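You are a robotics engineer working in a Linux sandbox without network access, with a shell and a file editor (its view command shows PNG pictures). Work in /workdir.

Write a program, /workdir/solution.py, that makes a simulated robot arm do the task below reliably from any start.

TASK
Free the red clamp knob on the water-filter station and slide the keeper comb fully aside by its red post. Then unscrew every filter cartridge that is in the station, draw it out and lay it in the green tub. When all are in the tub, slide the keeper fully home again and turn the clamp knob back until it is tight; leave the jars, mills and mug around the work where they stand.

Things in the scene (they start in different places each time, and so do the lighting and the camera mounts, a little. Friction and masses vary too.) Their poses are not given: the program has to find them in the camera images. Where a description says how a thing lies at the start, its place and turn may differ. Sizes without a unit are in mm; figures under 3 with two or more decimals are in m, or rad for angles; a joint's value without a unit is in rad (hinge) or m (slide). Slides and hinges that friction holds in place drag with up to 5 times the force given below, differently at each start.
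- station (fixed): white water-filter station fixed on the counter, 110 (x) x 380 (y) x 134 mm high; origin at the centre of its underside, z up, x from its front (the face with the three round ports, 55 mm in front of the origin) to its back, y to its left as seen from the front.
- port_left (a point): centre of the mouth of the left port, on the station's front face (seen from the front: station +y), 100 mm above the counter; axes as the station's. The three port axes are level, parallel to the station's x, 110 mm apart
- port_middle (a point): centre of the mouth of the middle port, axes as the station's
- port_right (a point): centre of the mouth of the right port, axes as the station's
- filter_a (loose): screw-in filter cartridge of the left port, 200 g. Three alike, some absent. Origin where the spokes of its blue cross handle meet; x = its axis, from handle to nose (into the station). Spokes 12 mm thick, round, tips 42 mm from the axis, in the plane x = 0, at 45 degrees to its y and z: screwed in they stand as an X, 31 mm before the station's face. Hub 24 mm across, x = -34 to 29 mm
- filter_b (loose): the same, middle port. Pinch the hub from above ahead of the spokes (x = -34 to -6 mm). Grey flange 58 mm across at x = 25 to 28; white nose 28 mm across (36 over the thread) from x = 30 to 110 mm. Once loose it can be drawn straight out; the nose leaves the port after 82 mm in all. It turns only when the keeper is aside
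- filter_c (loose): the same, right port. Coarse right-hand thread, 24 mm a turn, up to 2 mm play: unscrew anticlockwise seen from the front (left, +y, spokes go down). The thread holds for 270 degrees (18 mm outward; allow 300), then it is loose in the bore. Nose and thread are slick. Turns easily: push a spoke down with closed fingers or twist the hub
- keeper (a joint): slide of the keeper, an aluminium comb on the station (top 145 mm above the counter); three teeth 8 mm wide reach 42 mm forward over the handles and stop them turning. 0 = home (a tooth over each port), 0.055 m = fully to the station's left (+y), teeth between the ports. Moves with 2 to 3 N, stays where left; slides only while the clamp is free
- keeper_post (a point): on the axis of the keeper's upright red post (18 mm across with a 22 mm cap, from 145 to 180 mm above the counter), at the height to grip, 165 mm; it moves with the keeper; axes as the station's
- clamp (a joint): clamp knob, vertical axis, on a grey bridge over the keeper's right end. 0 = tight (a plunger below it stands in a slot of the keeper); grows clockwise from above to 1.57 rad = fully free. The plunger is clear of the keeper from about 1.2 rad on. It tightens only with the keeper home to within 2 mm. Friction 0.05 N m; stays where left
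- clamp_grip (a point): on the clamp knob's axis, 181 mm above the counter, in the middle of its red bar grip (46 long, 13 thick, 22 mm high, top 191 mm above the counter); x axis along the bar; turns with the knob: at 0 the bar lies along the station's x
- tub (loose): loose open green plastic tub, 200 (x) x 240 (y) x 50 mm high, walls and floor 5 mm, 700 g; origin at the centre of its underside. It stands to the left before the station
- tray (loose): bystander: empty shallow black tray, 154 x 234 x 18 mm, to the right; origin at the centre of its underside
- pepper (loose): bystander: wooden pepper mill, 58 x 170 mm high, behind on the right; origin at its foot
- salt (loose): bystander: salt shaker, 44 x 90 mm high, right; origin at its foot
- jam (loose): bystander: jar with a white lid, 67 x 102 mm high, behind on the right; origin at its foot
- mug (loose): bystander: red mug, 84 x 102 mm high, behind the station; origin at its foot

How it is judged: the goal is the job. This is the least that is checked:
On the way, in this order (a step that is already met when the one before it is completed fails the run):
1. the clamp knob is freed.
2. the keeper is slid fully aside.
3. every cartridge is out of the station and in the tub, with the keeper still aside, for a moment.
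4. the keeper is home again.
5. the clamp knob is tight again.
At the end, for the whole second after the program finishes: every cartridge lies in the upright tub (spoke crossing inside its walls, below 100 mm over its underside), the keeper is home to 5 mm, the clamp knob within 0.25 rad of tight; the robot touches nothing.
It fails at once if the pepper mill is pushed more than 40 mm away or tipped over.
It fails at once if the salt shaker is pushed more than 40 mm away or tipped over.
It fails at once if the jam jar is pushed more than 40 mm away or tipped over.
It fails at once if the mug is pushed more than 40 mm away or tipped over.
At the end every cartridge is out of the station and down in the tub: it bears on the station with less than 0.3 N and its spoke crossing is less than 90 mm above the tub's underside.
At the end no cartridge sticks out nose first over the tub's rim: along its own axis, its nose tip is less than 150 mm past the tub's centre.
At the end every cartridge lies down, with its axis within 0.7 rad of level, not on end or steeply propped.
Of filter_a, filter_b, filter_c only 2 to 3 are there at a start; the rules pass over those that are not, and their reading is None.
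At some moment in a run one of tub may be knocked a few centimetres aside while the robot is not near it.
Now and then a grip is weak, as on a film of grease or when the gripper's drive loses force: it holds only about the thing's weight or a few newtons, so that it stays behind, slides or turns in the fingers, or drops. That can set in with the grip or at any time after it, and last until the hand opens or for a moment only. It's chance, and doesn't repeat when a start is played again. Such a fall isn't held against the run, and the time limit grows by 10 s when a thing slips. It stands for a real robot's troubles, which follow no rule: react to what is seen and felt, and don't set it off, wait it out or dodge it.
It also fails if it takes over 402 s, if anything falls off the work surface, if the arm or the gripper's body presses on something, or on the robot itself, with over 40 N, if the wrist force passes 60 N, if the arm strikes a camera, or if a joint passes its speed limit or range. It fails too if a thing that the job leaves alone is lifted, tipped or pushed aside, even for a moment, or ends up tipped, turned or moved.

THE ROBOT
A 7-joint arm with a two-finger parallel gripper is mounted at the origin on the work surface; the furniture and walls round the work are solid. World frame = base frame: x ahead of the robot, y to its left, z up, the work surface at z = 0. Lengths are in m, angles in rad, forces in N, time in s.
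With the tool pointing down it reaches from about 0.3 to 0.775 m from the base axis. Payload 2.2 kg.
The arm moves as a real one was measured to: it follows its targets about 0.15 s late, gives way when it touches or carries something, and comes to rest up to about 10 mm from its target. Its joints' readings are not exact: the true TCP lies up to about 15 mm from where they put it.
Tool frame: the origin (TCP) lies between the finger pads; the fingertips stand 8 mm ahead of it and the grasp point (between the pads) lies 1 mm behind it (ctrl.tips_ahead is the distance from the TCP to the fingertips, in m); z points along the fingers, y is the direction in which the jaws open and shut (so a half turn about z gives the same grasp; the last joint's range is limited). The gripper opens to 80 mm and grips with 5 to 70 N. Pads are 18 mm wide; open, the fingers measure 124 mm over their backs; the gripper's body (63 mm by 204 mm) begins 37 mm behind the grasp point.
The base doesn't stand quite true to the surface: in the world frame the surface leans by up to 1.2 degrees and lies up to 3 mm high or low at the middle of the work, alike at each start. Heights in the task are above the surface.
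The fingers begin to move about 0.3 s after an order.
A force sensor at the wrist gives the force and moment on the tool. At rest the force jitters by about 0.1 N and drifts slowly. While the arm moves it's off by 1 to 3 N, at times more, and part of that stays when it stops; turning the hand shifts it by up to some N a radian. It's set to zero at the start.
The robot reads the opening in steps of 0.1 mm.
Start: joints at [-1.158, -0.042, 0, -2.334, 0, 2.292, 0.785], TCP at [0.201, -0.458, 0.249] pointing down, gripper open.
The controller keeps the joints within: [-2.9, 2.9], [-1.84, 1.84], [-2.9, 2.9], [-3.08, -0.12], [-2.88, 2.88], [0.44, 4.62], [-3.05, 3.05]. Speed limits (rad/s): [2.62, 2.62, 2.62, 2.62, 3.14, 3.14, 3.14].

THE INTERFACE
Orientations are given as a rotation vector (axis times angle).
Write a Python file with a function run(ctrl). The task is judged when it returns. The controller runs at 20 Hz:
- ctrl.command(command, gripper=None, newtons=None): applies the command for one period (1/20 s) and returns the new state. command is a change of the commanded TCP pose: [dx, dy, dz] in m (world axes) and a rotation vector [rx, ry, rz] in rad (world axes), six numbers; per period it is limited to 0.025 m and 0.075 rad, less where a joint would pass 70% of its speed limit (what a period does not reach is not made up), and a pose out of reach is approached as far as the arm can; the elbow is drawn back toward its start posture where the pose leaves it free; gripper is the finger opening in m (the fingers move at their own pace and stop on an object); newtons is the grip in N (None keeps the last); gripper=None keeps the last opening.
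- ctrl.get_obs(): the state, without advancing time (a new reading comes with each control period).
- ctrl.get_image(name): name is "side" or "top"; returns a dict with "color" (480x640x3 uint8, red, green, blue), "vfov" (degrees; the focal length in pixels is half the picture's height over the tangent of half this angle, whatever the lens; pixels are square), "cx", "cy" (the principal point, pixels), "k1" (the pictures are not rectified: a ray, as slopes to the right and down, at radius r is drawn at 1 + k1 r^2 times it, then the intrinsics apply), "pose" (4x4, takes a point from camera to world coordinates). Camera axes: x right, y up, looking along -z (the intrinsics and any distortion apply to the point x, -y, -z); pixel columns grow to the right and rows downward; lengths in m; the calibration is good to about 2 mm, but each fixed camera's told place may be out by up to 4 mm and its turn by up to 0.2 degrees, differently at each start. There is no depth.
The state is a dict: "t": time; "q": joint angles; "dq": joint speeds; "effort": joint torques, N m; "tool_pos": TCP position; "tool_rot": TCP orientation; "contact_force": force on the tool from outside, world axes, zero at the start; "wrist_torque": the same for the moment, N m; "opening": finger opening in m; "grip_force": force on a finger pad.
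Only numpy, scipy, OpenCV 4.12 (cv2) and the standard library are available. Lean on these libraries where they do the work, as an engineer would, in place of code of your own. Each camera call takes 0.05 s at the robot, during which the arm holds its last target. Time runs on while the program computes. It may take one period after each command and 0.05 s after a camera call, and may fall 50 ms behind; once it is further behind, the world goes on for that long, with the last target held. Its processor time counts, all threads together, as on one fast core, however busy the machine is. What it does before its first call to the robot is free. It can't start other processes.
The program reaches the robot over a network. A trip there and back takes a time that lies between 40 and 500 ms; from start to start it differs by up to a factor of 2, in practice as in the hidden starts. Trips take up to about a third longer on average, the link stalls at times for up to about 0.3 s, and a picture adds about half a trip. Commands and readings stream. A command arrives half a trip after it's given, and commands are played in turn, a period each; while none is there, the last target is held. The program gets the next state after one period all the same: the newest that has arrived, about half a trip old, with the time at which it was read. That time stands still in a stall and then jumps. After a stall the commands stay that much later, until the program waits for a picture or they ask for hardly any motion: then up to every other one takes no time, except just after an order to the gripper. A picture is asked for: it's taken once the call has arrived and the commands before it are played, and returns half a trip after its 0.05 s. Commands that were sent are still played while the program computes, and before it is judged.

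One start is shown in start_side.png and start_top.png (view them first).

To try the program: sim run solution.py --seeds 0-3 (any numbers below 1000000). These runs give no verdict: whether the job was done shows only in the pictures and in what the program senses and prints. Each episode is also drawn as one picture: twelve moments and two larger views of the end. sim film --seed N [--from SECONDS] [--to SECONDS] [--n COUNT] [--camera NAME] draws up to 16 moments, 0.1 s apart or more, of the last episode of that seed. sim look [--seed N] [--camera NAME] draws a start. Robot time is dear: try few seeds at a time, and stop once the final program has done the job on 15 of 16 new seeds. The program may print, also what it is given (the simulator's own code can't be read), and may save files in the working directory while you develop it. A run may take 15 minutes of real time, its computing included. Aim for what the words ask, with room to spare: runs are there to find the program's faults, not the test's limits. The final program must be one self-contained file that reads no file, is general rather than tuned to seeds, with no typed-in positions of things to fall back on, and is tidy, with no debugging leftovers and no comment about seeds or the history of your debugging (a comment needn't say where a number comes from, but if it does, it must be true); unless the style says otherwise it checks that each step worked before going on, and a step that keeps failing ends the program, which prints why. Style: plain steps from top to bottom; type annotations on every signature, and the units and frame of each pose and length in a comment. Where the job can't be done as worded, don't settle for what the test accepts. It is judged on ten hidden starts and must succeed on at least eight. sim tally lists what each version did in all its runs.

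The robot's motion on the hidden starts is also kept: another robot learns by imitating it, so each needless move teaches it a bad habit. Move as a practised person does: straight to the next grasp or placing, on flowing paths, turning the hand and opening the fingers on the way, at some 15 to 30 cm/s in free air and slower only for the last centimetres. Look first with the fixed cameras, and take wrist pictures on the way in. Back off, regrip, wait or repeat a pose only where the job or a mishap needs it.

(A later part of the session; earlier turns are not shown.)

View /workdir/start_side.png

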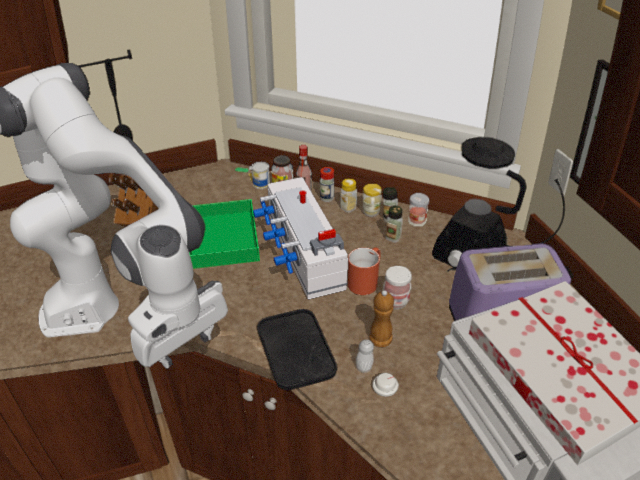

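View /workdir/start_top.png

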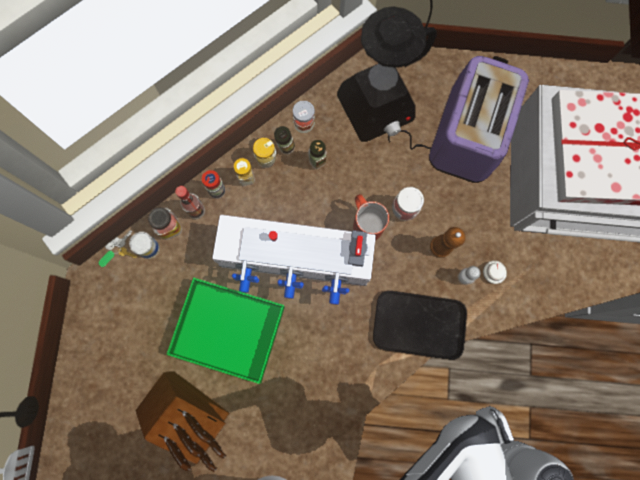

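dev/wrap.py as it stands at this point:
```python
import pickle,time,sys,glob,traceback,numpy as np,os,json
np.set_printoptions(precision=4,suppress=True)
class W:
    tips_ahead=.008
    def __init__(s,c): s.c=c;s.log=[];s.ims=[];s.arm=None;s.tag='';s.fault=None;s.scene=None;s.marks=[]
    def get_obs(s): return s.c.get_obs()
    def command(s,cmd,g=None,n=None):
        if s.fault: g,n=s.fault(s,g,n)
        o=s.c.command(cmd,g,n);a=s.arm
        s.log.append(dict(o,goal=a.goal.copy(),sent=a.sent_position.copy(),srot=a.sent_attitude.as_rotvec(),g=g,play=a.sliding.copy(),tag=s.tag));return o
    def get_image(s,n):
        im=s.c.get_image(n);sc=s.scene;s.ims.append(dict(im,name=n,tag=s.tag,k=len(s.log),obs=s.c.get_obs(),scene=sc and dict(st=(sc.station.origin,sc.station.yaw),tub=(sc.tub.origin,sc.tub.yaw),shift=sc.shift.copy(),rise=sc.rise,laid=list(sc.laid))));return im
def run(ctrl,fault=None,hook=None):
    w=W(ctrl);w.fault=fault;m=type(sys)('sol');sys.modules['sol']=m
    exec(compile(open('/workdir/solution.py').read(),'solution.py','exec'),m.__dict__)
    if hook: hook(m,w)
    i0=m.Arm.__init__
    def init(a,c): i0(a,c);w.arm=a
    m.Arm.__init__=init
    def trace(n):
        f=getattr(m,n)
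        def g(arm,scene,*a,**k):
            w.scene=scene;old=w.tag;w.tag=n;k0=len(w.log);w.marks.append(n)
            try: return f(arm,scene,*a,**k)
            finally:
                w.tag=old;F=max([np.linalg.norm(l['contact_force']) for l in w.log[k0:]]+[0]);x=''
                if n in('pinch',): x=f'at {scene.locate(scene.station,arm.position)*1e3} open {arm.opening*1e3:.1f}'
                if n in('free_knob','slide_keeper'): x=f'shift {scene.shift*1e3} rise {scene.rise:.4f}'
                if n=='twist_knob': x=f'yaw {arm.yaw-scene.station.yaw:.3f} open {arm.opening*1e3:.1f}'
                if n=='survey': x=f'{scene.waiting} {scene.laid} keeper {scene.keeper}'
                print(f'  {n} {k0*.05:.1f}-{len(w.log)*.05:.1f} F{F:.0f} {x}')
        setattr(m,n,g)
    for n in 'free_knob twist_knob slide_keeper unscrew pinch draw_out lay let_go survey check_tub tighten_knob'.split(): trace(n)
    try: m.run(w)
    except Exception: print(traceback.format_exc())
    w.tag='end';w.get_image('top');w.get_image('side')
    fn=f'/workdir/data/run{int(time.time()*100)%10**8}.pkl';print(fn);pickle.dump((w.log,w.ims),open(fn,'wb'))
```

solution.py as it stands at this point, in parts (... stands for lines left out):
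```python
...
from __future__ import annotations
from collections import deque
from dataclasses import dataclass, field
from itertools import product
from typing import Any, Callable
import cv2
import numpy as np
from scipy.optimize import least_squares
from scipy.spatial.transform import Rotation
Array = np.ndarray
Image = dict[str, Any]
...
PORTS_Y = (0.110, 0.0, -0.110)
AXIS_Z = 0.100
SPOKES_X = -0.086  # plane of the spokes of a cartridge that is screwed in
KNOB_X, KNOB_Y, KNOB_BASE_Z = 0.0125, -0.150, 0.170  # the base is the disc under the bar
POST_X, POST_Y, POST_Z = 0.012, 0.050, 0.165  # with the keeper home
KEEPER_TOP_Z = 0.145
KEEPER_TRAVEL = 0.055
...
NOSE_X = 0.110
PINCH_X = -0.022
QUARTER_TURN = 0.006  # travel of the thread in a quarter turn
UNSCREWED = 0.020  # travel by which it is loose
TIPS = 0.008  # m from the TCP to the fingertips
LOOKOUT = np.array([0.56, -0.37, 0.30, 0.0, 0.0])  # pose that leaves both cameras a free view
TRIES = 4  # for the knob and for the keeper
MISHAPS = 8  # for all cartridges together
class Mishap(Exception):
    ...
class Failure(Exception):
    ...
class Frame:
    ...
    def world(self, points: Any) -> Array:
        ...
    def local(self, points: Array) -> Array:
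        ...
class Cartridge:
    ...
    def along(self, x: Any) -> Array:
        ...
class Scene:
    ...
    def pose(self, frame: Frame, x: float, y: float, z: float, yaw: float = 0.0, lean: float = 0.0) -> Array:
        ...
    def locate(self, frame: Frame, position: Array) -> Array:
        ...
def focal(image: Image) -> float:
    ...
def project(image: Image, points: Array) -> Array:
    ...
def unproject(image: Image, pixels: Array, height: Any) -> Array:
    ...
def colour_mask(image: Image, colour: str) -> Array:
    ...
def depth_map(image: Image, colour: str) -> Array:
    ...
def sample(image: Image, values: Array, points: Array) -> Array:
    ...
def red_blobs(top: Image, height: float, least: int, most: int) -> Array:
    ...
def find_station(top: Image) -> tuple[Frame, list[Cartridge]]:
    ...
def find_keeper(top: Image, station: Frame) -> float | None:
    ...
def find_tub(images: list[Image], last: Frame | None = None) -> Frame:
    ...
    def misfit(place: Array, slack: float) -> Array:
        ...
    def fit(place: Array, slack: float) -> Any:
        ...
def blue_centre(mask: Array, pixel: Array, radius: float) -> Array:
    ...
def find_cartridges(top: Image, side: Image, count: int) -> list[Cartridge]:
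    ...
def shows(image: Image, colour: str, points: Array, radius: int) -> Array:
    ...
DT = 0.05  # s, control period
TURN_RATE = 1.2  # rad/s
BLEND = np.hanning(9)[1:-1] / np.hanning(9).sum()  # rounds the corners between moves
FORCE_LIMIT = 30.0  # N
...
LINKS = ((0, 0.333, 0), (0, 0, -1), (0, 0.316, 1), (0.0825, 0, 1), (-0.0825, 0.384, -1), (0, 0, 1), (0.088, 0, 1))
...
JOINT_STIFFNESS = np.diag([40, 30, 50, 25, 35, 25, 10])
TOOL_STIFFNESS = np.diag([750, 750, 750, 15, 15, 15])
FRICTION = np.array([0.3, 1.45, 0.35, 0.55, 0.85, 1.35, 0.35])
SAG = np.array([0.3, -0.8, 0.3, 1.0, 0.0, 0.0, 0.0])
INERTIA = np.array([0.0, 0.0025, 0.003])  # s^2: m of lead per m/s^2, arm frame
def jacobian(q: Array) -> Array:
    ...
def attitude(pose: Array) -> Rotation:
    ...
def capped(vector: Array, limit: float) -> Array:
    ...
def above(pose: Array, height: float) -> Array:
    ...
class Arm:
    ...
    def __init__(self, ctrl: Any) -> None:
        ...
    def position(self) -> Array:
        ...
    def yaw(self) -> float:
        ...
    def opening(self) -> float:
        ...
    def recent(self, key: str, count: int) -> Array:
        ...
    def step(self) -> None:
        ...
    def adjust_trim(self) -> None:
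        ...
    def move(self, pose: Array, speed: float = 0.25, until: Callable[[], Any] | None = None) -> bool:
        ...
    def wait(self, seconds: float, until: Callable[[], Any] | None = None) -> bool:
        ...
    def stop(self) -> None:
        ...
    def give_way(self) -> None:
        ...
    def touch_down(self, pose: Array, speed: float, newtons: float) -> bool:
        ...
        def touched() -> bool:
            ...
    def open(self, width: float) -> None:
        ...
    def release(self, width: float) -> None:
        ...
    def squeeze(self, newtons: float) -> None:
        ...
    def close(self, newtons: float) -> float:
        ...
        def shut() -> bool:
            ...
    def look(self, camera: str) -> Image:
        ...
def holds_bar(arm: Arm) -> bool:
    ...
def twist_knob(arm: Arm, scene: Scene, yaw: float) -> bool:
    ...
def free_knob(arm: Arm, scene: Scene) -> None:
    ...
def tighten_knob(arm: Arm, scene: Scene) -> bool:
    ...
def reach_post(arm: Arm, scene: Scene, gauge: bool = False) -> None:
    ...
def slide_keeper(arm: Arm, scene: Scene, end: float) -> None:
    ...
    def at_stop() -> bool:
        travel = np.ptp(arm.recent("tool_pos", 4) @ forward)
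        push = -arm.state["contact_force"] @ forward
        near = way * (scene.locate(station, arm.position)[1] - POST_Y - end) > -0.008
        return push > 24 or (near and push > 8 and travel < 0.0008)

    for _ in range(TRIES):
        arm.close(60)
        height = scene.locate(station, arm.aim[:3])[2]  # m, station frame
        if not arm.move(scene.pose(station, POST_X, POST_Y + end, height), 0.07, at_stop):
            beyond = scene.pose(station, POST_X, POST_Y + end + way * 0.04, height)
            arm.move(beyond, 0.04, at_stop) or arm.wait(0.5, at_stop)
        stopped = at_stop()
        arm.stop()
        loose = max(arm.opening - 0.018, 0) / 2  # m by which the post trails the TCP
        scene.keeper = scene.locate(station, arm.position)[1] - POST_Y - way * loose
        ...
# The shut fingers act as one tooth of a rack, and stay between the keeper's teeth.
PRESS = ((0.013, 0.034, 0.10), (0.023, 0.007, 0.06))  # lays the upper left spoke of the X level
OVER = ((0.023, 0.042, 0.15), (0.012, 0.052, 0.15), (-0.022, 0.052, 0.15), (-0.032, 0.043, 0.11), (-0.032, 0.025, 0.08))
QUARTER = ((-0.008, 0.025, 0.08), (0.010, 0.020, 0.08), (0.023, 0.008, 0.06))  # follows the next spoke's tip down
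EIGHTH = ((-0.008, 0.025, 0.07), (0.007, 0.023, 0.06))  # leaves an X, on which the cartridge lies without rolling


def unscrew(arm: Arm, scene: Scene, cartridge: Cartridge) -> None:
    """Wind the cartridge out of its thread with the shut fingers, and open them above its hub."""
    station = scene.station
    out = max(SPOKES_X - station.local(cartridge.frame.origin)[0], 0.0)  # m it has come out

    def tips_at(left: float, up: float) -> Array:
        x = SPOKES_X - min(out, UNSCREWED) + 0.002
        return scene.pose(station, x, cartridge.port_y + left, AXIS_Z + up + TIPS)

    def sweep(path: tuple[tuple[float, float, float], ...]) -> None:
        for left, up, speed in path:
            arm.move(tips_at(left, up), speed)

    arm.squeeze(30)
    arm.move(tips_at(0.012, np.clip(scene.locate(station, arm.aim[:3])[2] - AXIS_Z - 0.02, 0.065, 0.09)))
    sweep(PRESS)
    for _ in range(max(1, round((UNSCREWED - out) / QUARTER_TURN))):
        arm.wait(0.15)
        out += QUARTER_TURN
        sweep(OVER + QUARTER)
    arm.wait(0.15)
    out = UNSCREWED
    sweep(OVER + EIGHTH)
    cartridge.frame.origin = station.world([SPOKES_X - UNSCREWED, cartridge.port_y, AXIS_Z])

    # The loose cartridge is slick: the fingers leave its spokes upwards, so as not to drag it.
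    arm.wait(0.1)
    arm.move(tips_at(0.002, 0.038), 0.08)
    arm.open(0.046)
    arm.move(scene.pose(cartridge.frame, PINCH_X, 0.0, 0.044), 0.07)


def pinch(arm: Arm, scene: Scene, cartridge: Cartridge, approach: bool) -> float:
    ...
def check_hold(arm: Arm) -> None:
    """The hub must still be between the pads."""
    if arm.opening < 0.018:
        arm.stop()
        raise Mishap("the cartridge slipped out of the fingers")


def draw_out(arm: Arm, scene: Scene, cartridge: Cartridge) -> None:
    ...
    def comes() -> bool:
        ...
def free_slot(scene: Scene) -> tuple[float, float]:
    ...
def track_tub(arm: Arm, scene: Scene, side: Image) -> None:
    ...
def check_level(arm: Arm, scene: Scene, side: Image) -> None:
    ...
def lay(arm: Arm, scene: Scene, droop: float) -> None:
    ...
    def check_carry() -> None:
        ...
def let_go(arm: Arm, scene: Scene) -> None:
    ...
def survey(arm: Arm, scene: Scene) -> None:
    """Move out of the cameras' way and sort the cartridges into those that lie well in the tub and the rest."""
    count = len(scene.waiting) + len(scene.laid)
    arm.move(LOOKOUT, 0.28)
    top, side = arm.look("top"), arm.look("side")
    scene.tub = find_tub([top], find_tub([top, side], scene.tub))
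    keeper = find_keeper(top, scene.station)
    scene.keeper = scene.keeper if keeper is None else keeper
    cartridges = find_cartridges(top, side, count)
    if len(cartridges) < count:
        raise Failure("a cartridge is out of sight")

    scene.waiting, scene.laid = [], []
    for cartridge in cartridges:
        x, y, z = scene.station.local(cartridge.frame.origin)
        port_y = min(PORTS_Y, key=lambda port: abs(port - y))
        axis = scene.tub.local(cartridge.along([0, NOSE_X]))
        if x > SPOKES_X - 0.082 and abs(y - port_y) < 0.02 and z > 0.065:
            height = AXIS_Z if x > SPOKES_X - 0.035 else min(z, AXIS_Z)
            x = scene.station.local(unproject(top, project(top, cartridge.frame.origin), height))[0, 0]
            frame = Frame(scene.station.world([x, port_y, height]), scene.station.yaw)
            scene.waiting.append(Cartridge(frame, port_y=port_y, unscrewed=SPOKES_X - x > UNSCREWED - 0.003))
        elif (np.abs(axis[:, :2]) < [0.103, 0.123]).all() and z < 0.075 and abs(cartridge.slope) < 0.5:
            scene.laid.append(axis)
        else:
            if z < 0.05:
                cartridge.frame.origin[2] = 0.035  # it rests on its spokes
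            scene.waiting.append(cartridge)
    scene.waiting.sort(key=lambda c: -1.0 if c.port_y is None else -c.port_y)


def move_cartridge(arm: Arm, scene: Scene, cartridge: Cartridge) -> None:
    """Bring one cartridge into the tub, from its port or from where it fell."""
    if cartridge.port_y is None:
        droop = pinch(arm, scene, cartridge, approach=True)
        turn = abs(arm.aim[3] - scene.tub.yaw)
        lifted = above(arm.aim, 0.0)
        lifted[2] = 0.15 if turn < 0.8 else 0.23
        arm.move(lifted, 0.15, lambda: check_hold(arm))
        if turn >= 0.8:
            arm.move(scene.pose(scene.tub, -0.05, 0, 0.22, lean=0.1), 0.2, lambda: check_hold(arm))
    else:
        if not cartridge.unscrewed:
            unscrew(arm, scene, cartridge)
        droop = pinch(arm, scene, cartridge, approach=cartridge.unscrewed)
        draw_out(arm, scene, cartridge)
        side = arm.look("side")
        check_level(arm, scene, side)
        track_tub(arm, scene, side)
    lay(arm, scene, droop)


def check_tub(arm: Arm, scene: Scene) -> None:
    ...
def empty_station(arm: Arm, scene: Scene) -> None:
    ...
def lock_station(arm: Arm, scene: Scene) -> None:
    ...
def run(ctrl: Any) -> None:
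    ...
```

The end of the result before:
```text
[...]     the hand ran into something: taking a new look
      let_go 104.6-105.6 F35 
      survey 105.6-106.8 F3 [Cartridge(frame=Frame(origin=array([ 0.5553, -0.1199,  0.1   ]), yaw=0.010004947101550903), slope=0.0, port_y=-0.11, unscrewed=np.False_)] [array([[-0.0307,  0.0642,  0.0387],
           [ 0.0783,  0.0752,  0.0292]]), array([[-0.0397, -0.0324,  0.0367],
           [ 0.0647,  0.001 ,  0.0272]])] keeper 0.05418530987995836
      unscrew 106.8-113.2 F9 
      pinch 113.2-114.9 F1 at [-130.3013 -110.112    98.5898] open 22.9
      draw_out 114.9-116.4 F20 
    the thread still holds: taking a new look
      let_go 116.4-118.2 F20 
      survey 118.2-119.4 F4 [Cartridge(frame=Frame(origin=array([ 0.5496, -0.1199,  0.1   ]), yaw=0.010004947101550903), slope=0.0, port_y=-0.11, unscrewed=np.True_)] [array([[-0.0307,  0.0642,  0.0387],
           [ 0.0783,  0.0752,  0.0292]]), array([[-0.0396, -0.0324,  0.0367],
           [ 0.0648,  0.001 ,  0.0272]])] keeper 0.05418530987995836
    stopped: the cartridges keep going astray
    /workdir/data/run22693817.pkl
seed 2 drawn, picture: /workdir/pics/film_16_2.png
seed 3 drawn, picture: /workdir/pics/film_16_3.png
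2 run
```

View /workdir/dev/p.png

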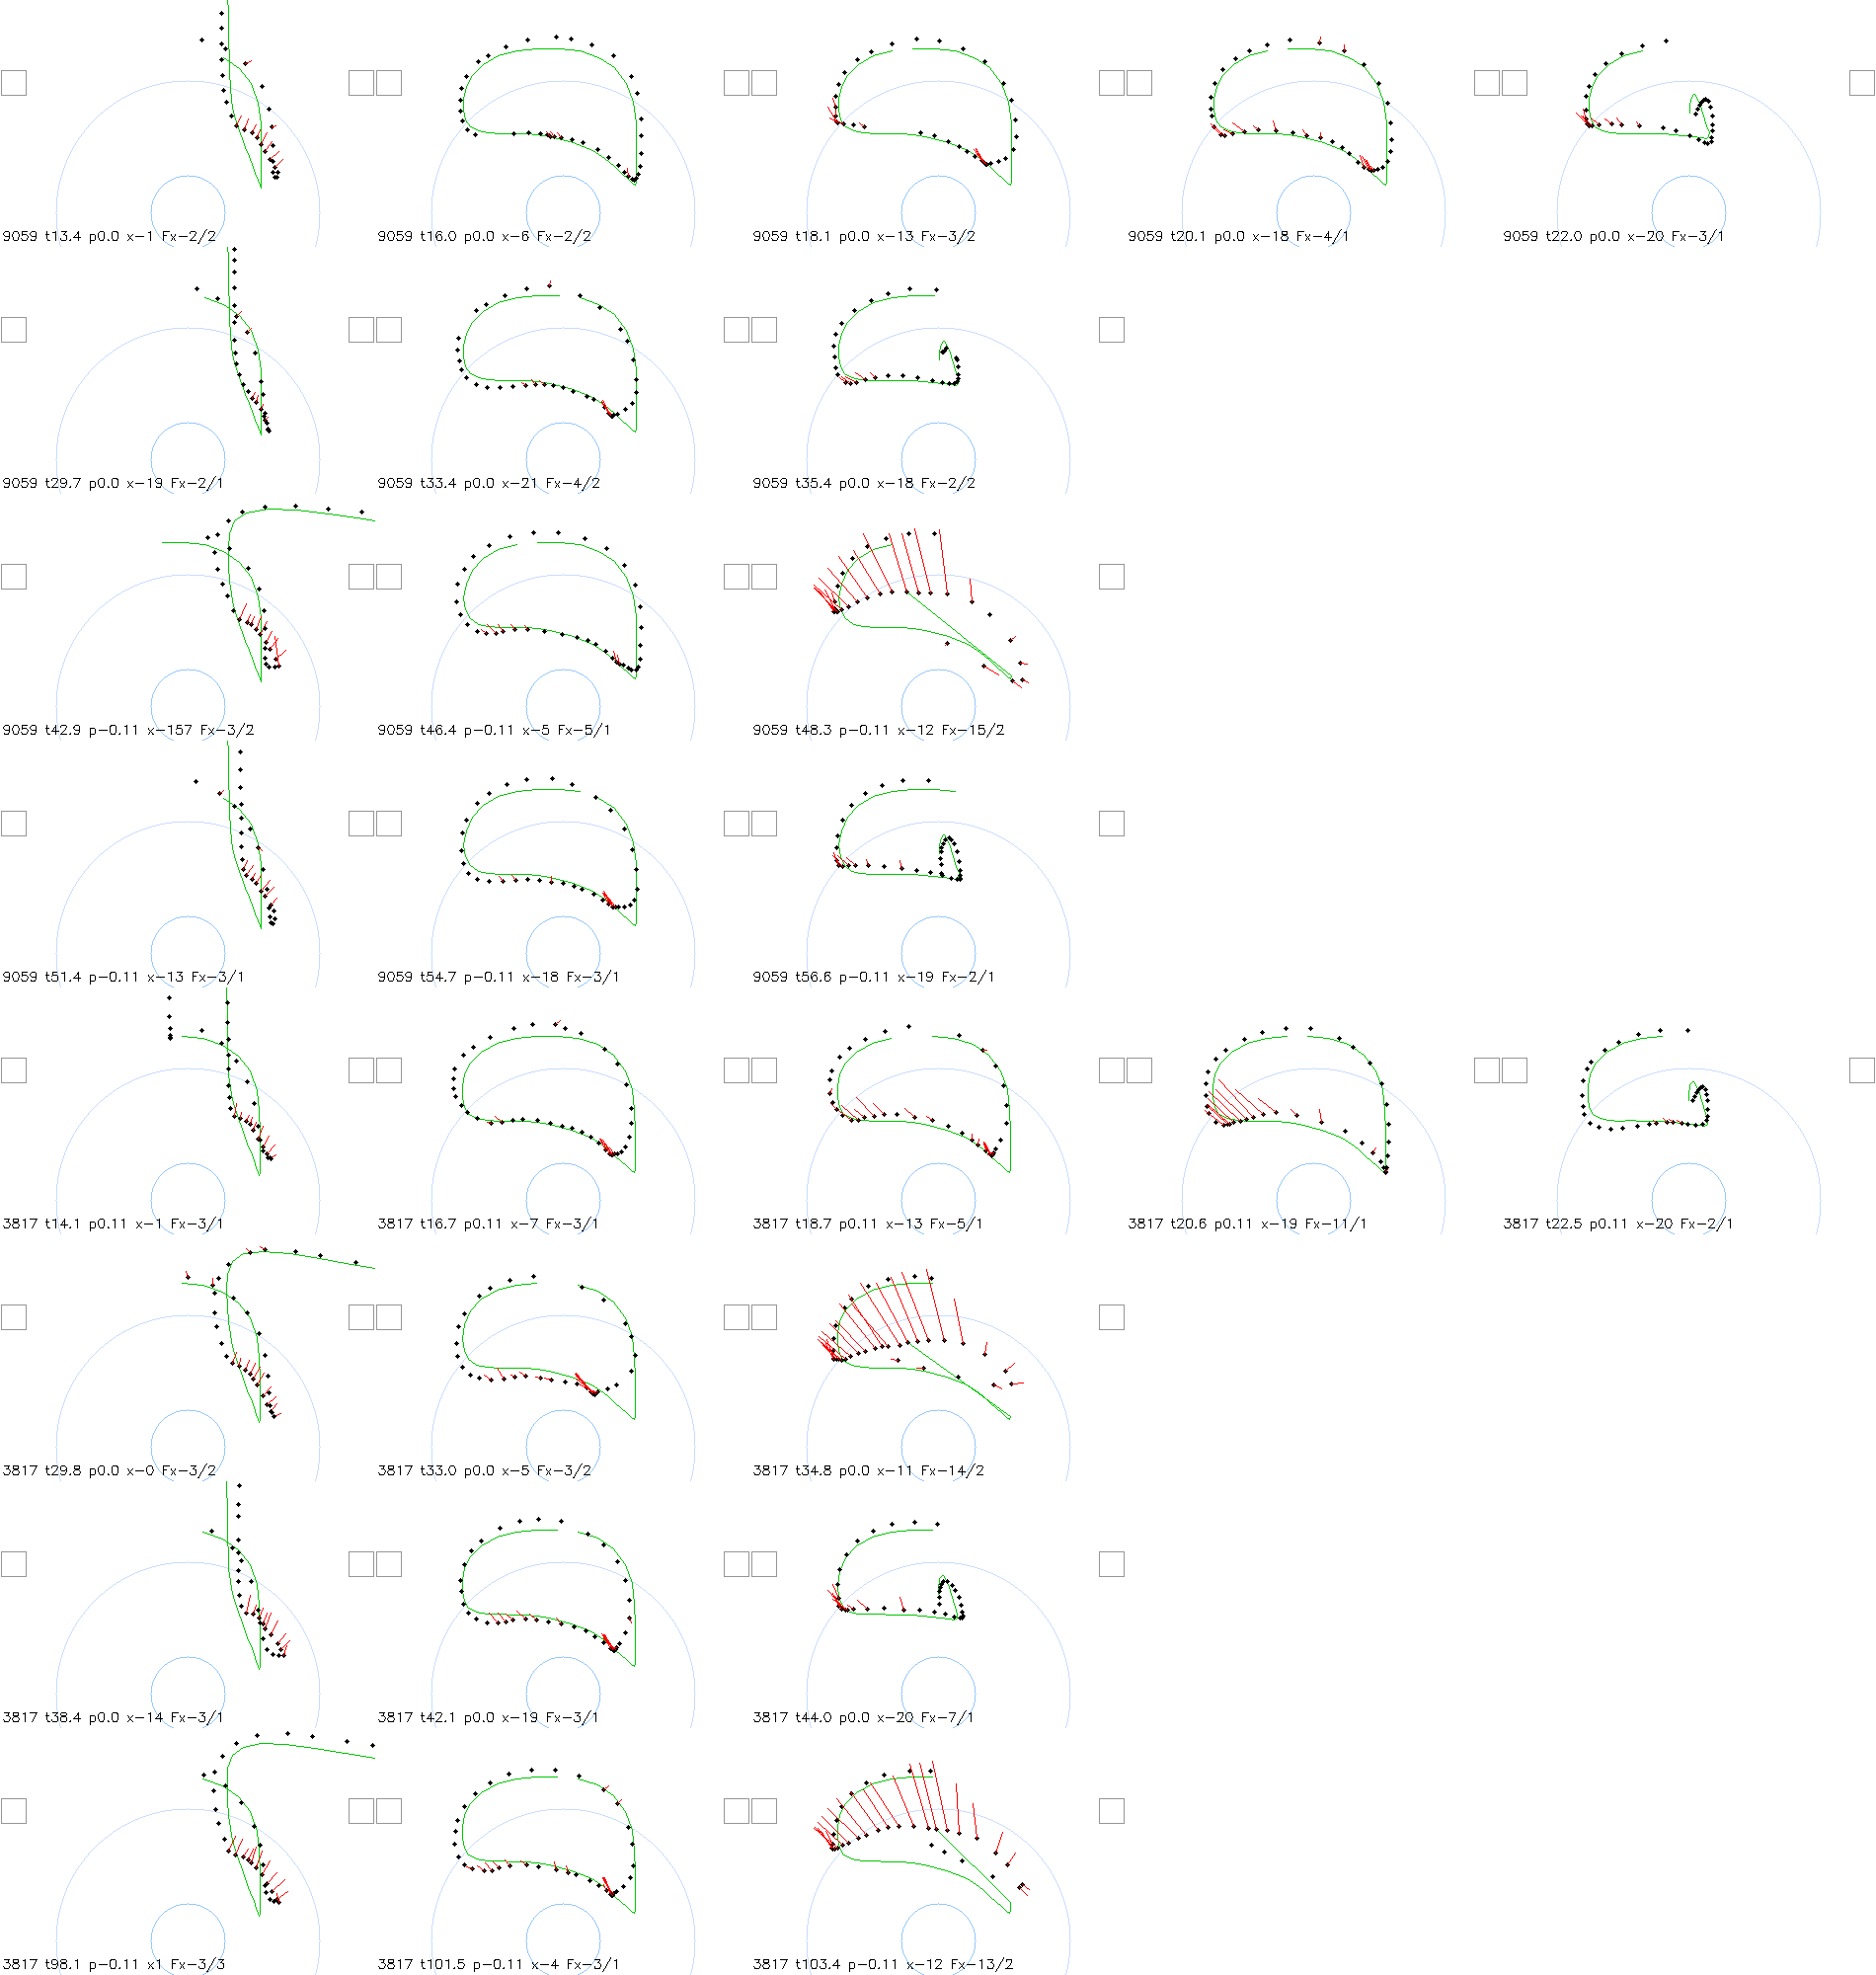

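```bash
cd /workdir; cat > dev/an6.py <<'E'
import pickle,sys,numpy as np
sys.path.insert(0,'.');import solution as S
np.set_printoptions(precision=1,suppress=True,linewidth=170)
for f,rs in (('data/run22693817.pkl',((33.9,34.6),(17.9,18.4),(19.8,20.3))),('data/run22659105.pkl',((57.0,58.0),(49.5,50.2),(29.7,30.2),(33.3,34.3)))):
  L,I=pickle.load(open(f,'rb'));s=I[-1]['scene'];sc=S.Scene(S.Frame(*s['st']),None,[],shift=s['shift'],rise=s['rise'])
  for tag in ('slide_keeper','draw_out'):
    X=[(l['contact_force'],l['wrist_torque']) for l in L if l['tag']==tag and np.linalg.norm(l['contact_force'])>15]
    if X:
      F,M=np.array(X).transpose(1,0,2);print(tag,(-M[:,0]/F[:,1] if tag[0]=='s' else M[:,1]/F[:,0]).mean())
  for a,b in rs:
    for l in L[int(a*20):int(b*20):2]:
      p=(sc.locate(sc.station,l['tool_pos'])-[-.086,0,.108])*1e3;p[1]=(p[1]+55)%110-55
      z=S.Rotation.from_rotvec(l['tool_rot']).apply([0,0,1]);F=l['contact_force'];Mt=l['wrist_torque']-np.cross(z*.218,F)
      print(p,F,'M about tip (mNm)',Mt*1e3,'roll',round(z[1],3))
    print()
E
python3 dev/an6.py
```

```text
slide_keeper 1.210003904617028
draw_out -0.18521741168228845
[-5.2  7.6 18.4] [-0.9 -3.3  1.7] M about tip (mNm) [-134.3   34.2   19.5] roll -0.003
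[-5.2  9.2 17.1] [-2.9 -5.4  6.7] M about tip (mNm) [-41.4  39.4  41. ] roll -0.007
[-5.3  9.5 16.8] [-3.  -7.5  7.9] M about tip (mNm) [31.4 -0.3 53. ] roll -0.01
[-5.3 10.  16.5] [-2.7 -8.4  9.2] M about tip (mNm) [-52.2  32.9  58. ] roll -0.012
[-5.3 10.3 16.7] [-2.7 -8.8  6.7] M about tip (mNm) [-60.9  40.   56.5] roll -0.013
[-5.3 14.1 18.4] [-0.8 -0.2 -0.8] M about tip (mNm) [ -57.5 -170.3   -9.4] roll -0.011
[-5.6 21.7 24. ] [-0.8  0.9 -0.7] M about tip (mNm) [ -19.6 -150.1   12.9] roll -0.008

[-7.3 14.9 14.5] [-2.6 -4.3  6.7] M about tip (mNm) [ 73.5 106.4  42. ] roll -0.004
[-7.2 15.8 14.4] [-1.8 -3.3  4.9] M about tip (mNm) [18.4 33.2 14.8] roll -0.006
[-7.1 17.2 14.7] [-0.8 -1.9  0.6] M about tip (mNm) [122.2 -34.1   1. ] roll -0.005
[-6.5 19.8 16.8] [-0.   0.3 -0.7] M about tip (mNm) [-72.6  12.5  -3.4] roll -0.005
[-6.1 21.8 24.3] [ 0.2  0.9 -1.3] M about tip (mNm) [-78.5  37.1   3.6] roll -0.005

[-13.5  15.2  15.5] [-2.  -1.   3.8] M about tip (mNm) [-86.4 -41.4  40.8] roll -0.002
[-13.5  16.9  14. ] [-2.9 -3.4  5.9] M about tip (mNm) [108.3 -24.2  43.1] roll -0.004
[-13.4  17.2  14.1] [-3.1 -3.7  4.7] M about tip (mNm) [ 67.3 -43.9  32.5] roll -0.005
[-13.3  17.7  14.8] [-1.2 -2.7 -0.7] M about tip (mNm) [203.9 -83.4   6.5] roll -0.005
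[-12.8  20.   18.9] [-0.  -0.3 -0.6] M about tip (mNm) [102.9  -9.5 -10.1] roll -0.004

slide_keeper -55.88394861547575
[-16.9   3.   18.3] [-2.4 -8.3  2.2] M about tip (mNm) [-58.1 -17.2  65.8] roll -0.011
[-17.1   3.6  17.7] [ -2.3 -10.2   3.6] M about tip (mNm) [-3.1  9.  67.5] roll -0.014
[-17.2   4.1  17.2] [ -2.5 -11.5   6.1] M about tip (mNm) [21.3 60.7 73.3] roll -0.016
[-17.3   4.5  16.6] [ -3.3 -12.5   9.1] M about tip (mNm) [-27.7  57.   97.2] roll -0.018
[-17.4   4.7  16.2] [ -4.2 -13.3  10.8] M about tip (mNm) [-21.7  10.8 108.2] roll -0.019
[-17.4   4.8  16. ] [ -4.6 -13.3  11.9] M about tip (mNm) [-35.8  32.2 122.3] roll -0.02
[-17.4   4.8  15.9] [ -4.6 -13.3  11.8] M about tip (mNm) [-34.7  44.4 107.9] roll -0.021
[-17.4   4.8  15.9] [ -4.4 -13.4  12. ] M about tip (mNm) [  5.1  84.  114.2] roll -0.021
[-17.4   4.8  15.9] [ -4.6 -13.3  11.9] M about tip (mNm) [-30.8  48.1 100.5] roll -0.021
[-17.4   4.8  15.9] [ -4.4 -13.4  12. ] M about tip (mNm) [  1.2  82.6 114. ] roll -0.021

[-4.4 18.8 15.4] [ 0.  -0.1  0.6] M about tip (mNm) [-89.5  -8.3   4.8] roll -0.004
[-4.6 20.5 12.2] [-0.8  0.3  1.7] M about tip (mNm) [  35.6 -150.5   -7.7] roll -0.004
[-4.6 22.3  9.3] [-3.2  0.1  7.9] M about tip (mNm) [-276.7  -13.3  -49.3] roll -0.003
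[-4.6 22.6  9.1] [-2.7 -0.3  6.5] M about tip (mNm) [-117.3   10.7  -20.7] roll -0.004
[-4.6 22.6  9.1] [-2.7 -0.4  6.5] M about tip (mNm) [-95.8 -20.1 -17.5] roll -0.004
[-4.6 22.6  9.1] [-2.6 -0.4  6.5] M about tip (mNm) [-98.5   9.9 -17.9] roll -0.004
[-4.6 22.6  9.1] [-2.6 -0.2  6.4] M about tip (mNm) [-137.8    9.2   -8.6] roll -0.004

[-0.5 27.8 13.8] [-1.4  3.9  3. ] M about tip (mNm) [  9.1 -17.1   1.4] roll 0.003
[-0.4 27.9 13.7] [-1.   3.   2.8] M about tip (mNm) [56.6  3.5 -5. ] roll 0.003
[-0.4 27.9 13.7] [-0.9  3.2  2.6] M about tip (mNm) [-11.8   6.5   3.5] roll 0.003
[-0.4 27.9 13.7] [-1.1  2.9  2.7] M about tip (mNm) [40.2 -5.6 -5.5] roll 0.003
[-0.4 27.9 13.7] [-1.   3.1  2.6] M about tip (mNm) [15.2 13.7 -5.8] roll 0.003

[-5.5 11.5 20.5] [-0.4  0.4  0.1] M about tip (mNm) [-139.3  -93.5   -5.1] roll -0.003
[-5.9 16.7 19.6] [-0.9  0.1  0.4] M about tip (mNm) [ -26.8 -182.6   12.4] roll -0.002
[-6.1 19.5 17.1] [-0.5 -0.5  0.8] M about tip (mNm) [ 74.5 -63.3   6.5] roll -0.002
[-6.  21.4 14.4] [-0.  -0.1  1.5] M about tip (mNm) [108.9  72.9   3. ] roll -0.002
[-6.1 23.5 12.2] [-0.2  0.3  0.9] M about tip (mNm) [-15.4  33.7  -0.8] roll -0.001
[-6.1 23.9 11.3] [-0.6  0.6  0.7] M about tip (mNm) [-27.5 -17.3   1.4] roll -0.001
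[-6.  23.9 11.3] [-0.8  0.3  0.8] M about tip (mNm) [ 33.6 -27.6  14.6] roll -0.001
[-6.  23.9 11.3] [-0.7  0.4  0.9] M about tip (mNm) [12.  -6.1 17.7] roll -0.001
[-6.  23.9 11.3] [-0.8  0.4  0.7] M about tip (mNm) [ 33.9 -40.8   4.2] roll -0.001
[-6.  23.9 11.3] [-0.7  0.3  0.7] M about tip (mNm) [ 24.6 -11.5  20.6] roll -0.001
```

```bash
cd /workdir; python3 - <<'E'
s=open('solution.py').read()
def rep(a,b):
    global s
    assert s.count(a)==1,(a,s.count(a));s=s.replace(a,b)
a=s.index("PRESS = (");b=s.index("def unscrew(")
s=s[:a]+'''PRESS = ((0.015, 0.034, 0.10), (0.023, 0.020, 0.06), (0.023, 0.004, 0.06))  # lays the X's upper left spoke level
OVER = ((0.025, 0.042, 0.15), (0.013, 0.052, 0.15), (-0.020, 0.052, 0.15), (-0.030, 0.043, 0.11), (-0.030, 0.025, 0.08))
QUARTER = ((0.0, 0.024, 0.09), (0.025, 0.022, 0.09), (0.026, 0.003, 0.06))  # lays the upright spoke level
EIGHTH = ((-0.008, 0.025, 0.07), (0.007, 0.024, 0.06))  # leaves an X, on which the cartridge lies without rolling


'''+s[b:]
rep("range(max(1, round((UNSCREWED - out) / QUARTER_TURN)))","range(int(np.ceil((UNSCREWED - 0.0035 - out) / QUARTER_TURN)))")
rep("""    cartridge.frame.origin = station.world([SPOKES_X - UNSCREWED, cartridge.port_y, AXIS_Z])
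""","""    cartridge.frame.origin = station.world([SPOKES_X - UNSCREWED, cartridge.port_y, AXIS_Z])
    cartridge.unscrewed = True
""")
rep("""        arm.stop()
        raise Mishap("the thread still holds")""","""        arm.stop()
        cartridge.unscrewed = False
        raise Mishap("the thread still holds")""")
rep("""        if not cartridge.unscrewed:
            unscrew(arm, scene, cartridge)
        droop = pinch(arm, scene, cartridge, approach=cartridge.unscrewed)""","""        approach = cartridge.unscrewed
        if not cartridge.unscrewed:
            unscrew(arm, scene, cartridge)
        droop = pinch(arm, scene, cartridge, approach)""")
rep("""    scene.waiting, scene.laid = [], []
""","""    unscrewed = [c.port_y for c in scene.waiting if c.unscrewed]
    scene.waiting, scene.laid = [], []
""")
rep("""            scene.waiting.append(Cartridge(frame, port_y=port_y, unscrewed=SPOKES_X - x > UNSCREWED - 0.003))""","""            loose = SPOKES_X - x > UNSCREWED + (-0.004 if port_y in unscrewed else 0.005)
            scene.waiting.append(Cartridge(frame, port_y=port_y, unscrewed=loose))""")
open('solution.py','w').write(s)
s=open('dev/wrap.py').read()
rep("x=f'{scene.waiting} {scene.laid} keeper {scene.keeper}'","x=' '.join(f'[{scene.station.local(c.frame.origin).round(3)} y{c.frame.yaw:.2f} s{c.slope:.2f} {c.port_y} {c.unscrewed}]' for c in scene.waiting)+f' laid {[l.round(3).tolist() for l in scene.laid]} keeper {scene.keeper:.4f}'")
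open('dev/wrap.py','w').write(s)
E
sim run dev/wrap.py --seeds 2-3 | tee dev/out.txt; python3 dev/strokes.py $(grep -o 'data/run.*pkl' dev/out.txt)
```

View /workdir/dev/p.png

```text
seed 2: ran (60.66 s)
  peaks (forces smoothed over 0.04 s; joint_speed as a share of its limit): {'wrist_N': 21.11, 'joint_speed': 0.38}
  printed:
      twist_knob 4.5-6.5 F12 yaw -1.535 open 12.9
      free_knob 0.0-7.2 F14 shift [-0.3774 -6.6596  5.9344] rise 0.0000
      slide_keeper 9.9-13.4 F21 shift [-0.1974 -5.2638  5.9344] rise 0.0171
      unscrew 13.4-23.2 F18 
      pinch 23.2-24.8 F2 at [-129.9573   -0.1992   98.77  ] open 23.0
      draw_out 24.8-26.0 F3 
      lay 26.2-29.7 F23 
      unscrew 29.7-40.2 F9 
      pinch 40.2-41.8 F2 at [-129.4739 -110.8085   98.5562] open 23.0
      draw_out 41.8-43.0 F3 
      lay 43.2-46.8 F18 
      check_tub 48.5-48.7 F3 
      slide_keeper 48.7-51.6 F22 shift [-0.2544 -5.7055  5.9344] rise 0.0171
      twist_knob 54.4-56.3 F8 yaw -0.015 open 12.9
      tighten_knob 51.6-57.2 F14 
    done: 2 cartridges in the tub, keeper home, knob tight
    /workdir/data/run22714769.pkl
seed 3: ran (78.83 s, 0.07 s of it while the program computed)
  peaks (forces smoothed over 0.04 s; joint_speed as a share of its limit): {'wrist_N': 20.51, 'joint_speed': 0.38}
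  printed:
      twist_knob 4.7-6.6 F6 yaw -1.538 open 12.9
      free_knob 0.0-7.5 F15 shift [ 1.9957 -3.9579  6.413 ] rise 0.0000
      slide_keeper 10.3-14.1 F21 shift [ 1.9821 -2.5987  6.413 ] rise 0.0133
      unscrew 14.1-23.8 F11 
      pinch 23.8-25.3 F3 at [-130.0133  110.3403   98.973 ] open 23.0
      draw_out 25.3-26.5 F3 
      lay 26.8-29.9 F13 
      unscrew 29.9-40.0 F20 
      pinch 40.0-41.5 F2 at [-129.6165   -0.5149   98.1713] open 23.0
      draw_out 41.5-42.7 F3 
    the tub has moved
      lay 42.9-46.4 F4 
      unscrew 46.4-56.8 F16 
      pinch 56.8-58.2 F2 at [-129.9183 -110.3003   98.4115] open 23.0
      draw_out 58.2-59.4 F3 
      lay 59.6-63.4 F4 
      check_tub 65.5-65.7 F1 
      slide_keeper 65.7-68.5 F20 shift [ 1.9847 -2.8603  6.413 ] rise 0.0133
      twist_knob 71.3-73.3 F6 yaw -0.017 open 12.9
      tighten_knob 68.5-74.2 F8 
    done: 3 cartridges in the tub, keeper home, knob tight
    /workdir/data/run22718139.pkl
seed 2 drawn, picture: /workdir/pics/film_18_2.png
seed 3 drawn, picture: /workdir/pics/film_18_3.png
2 run
```

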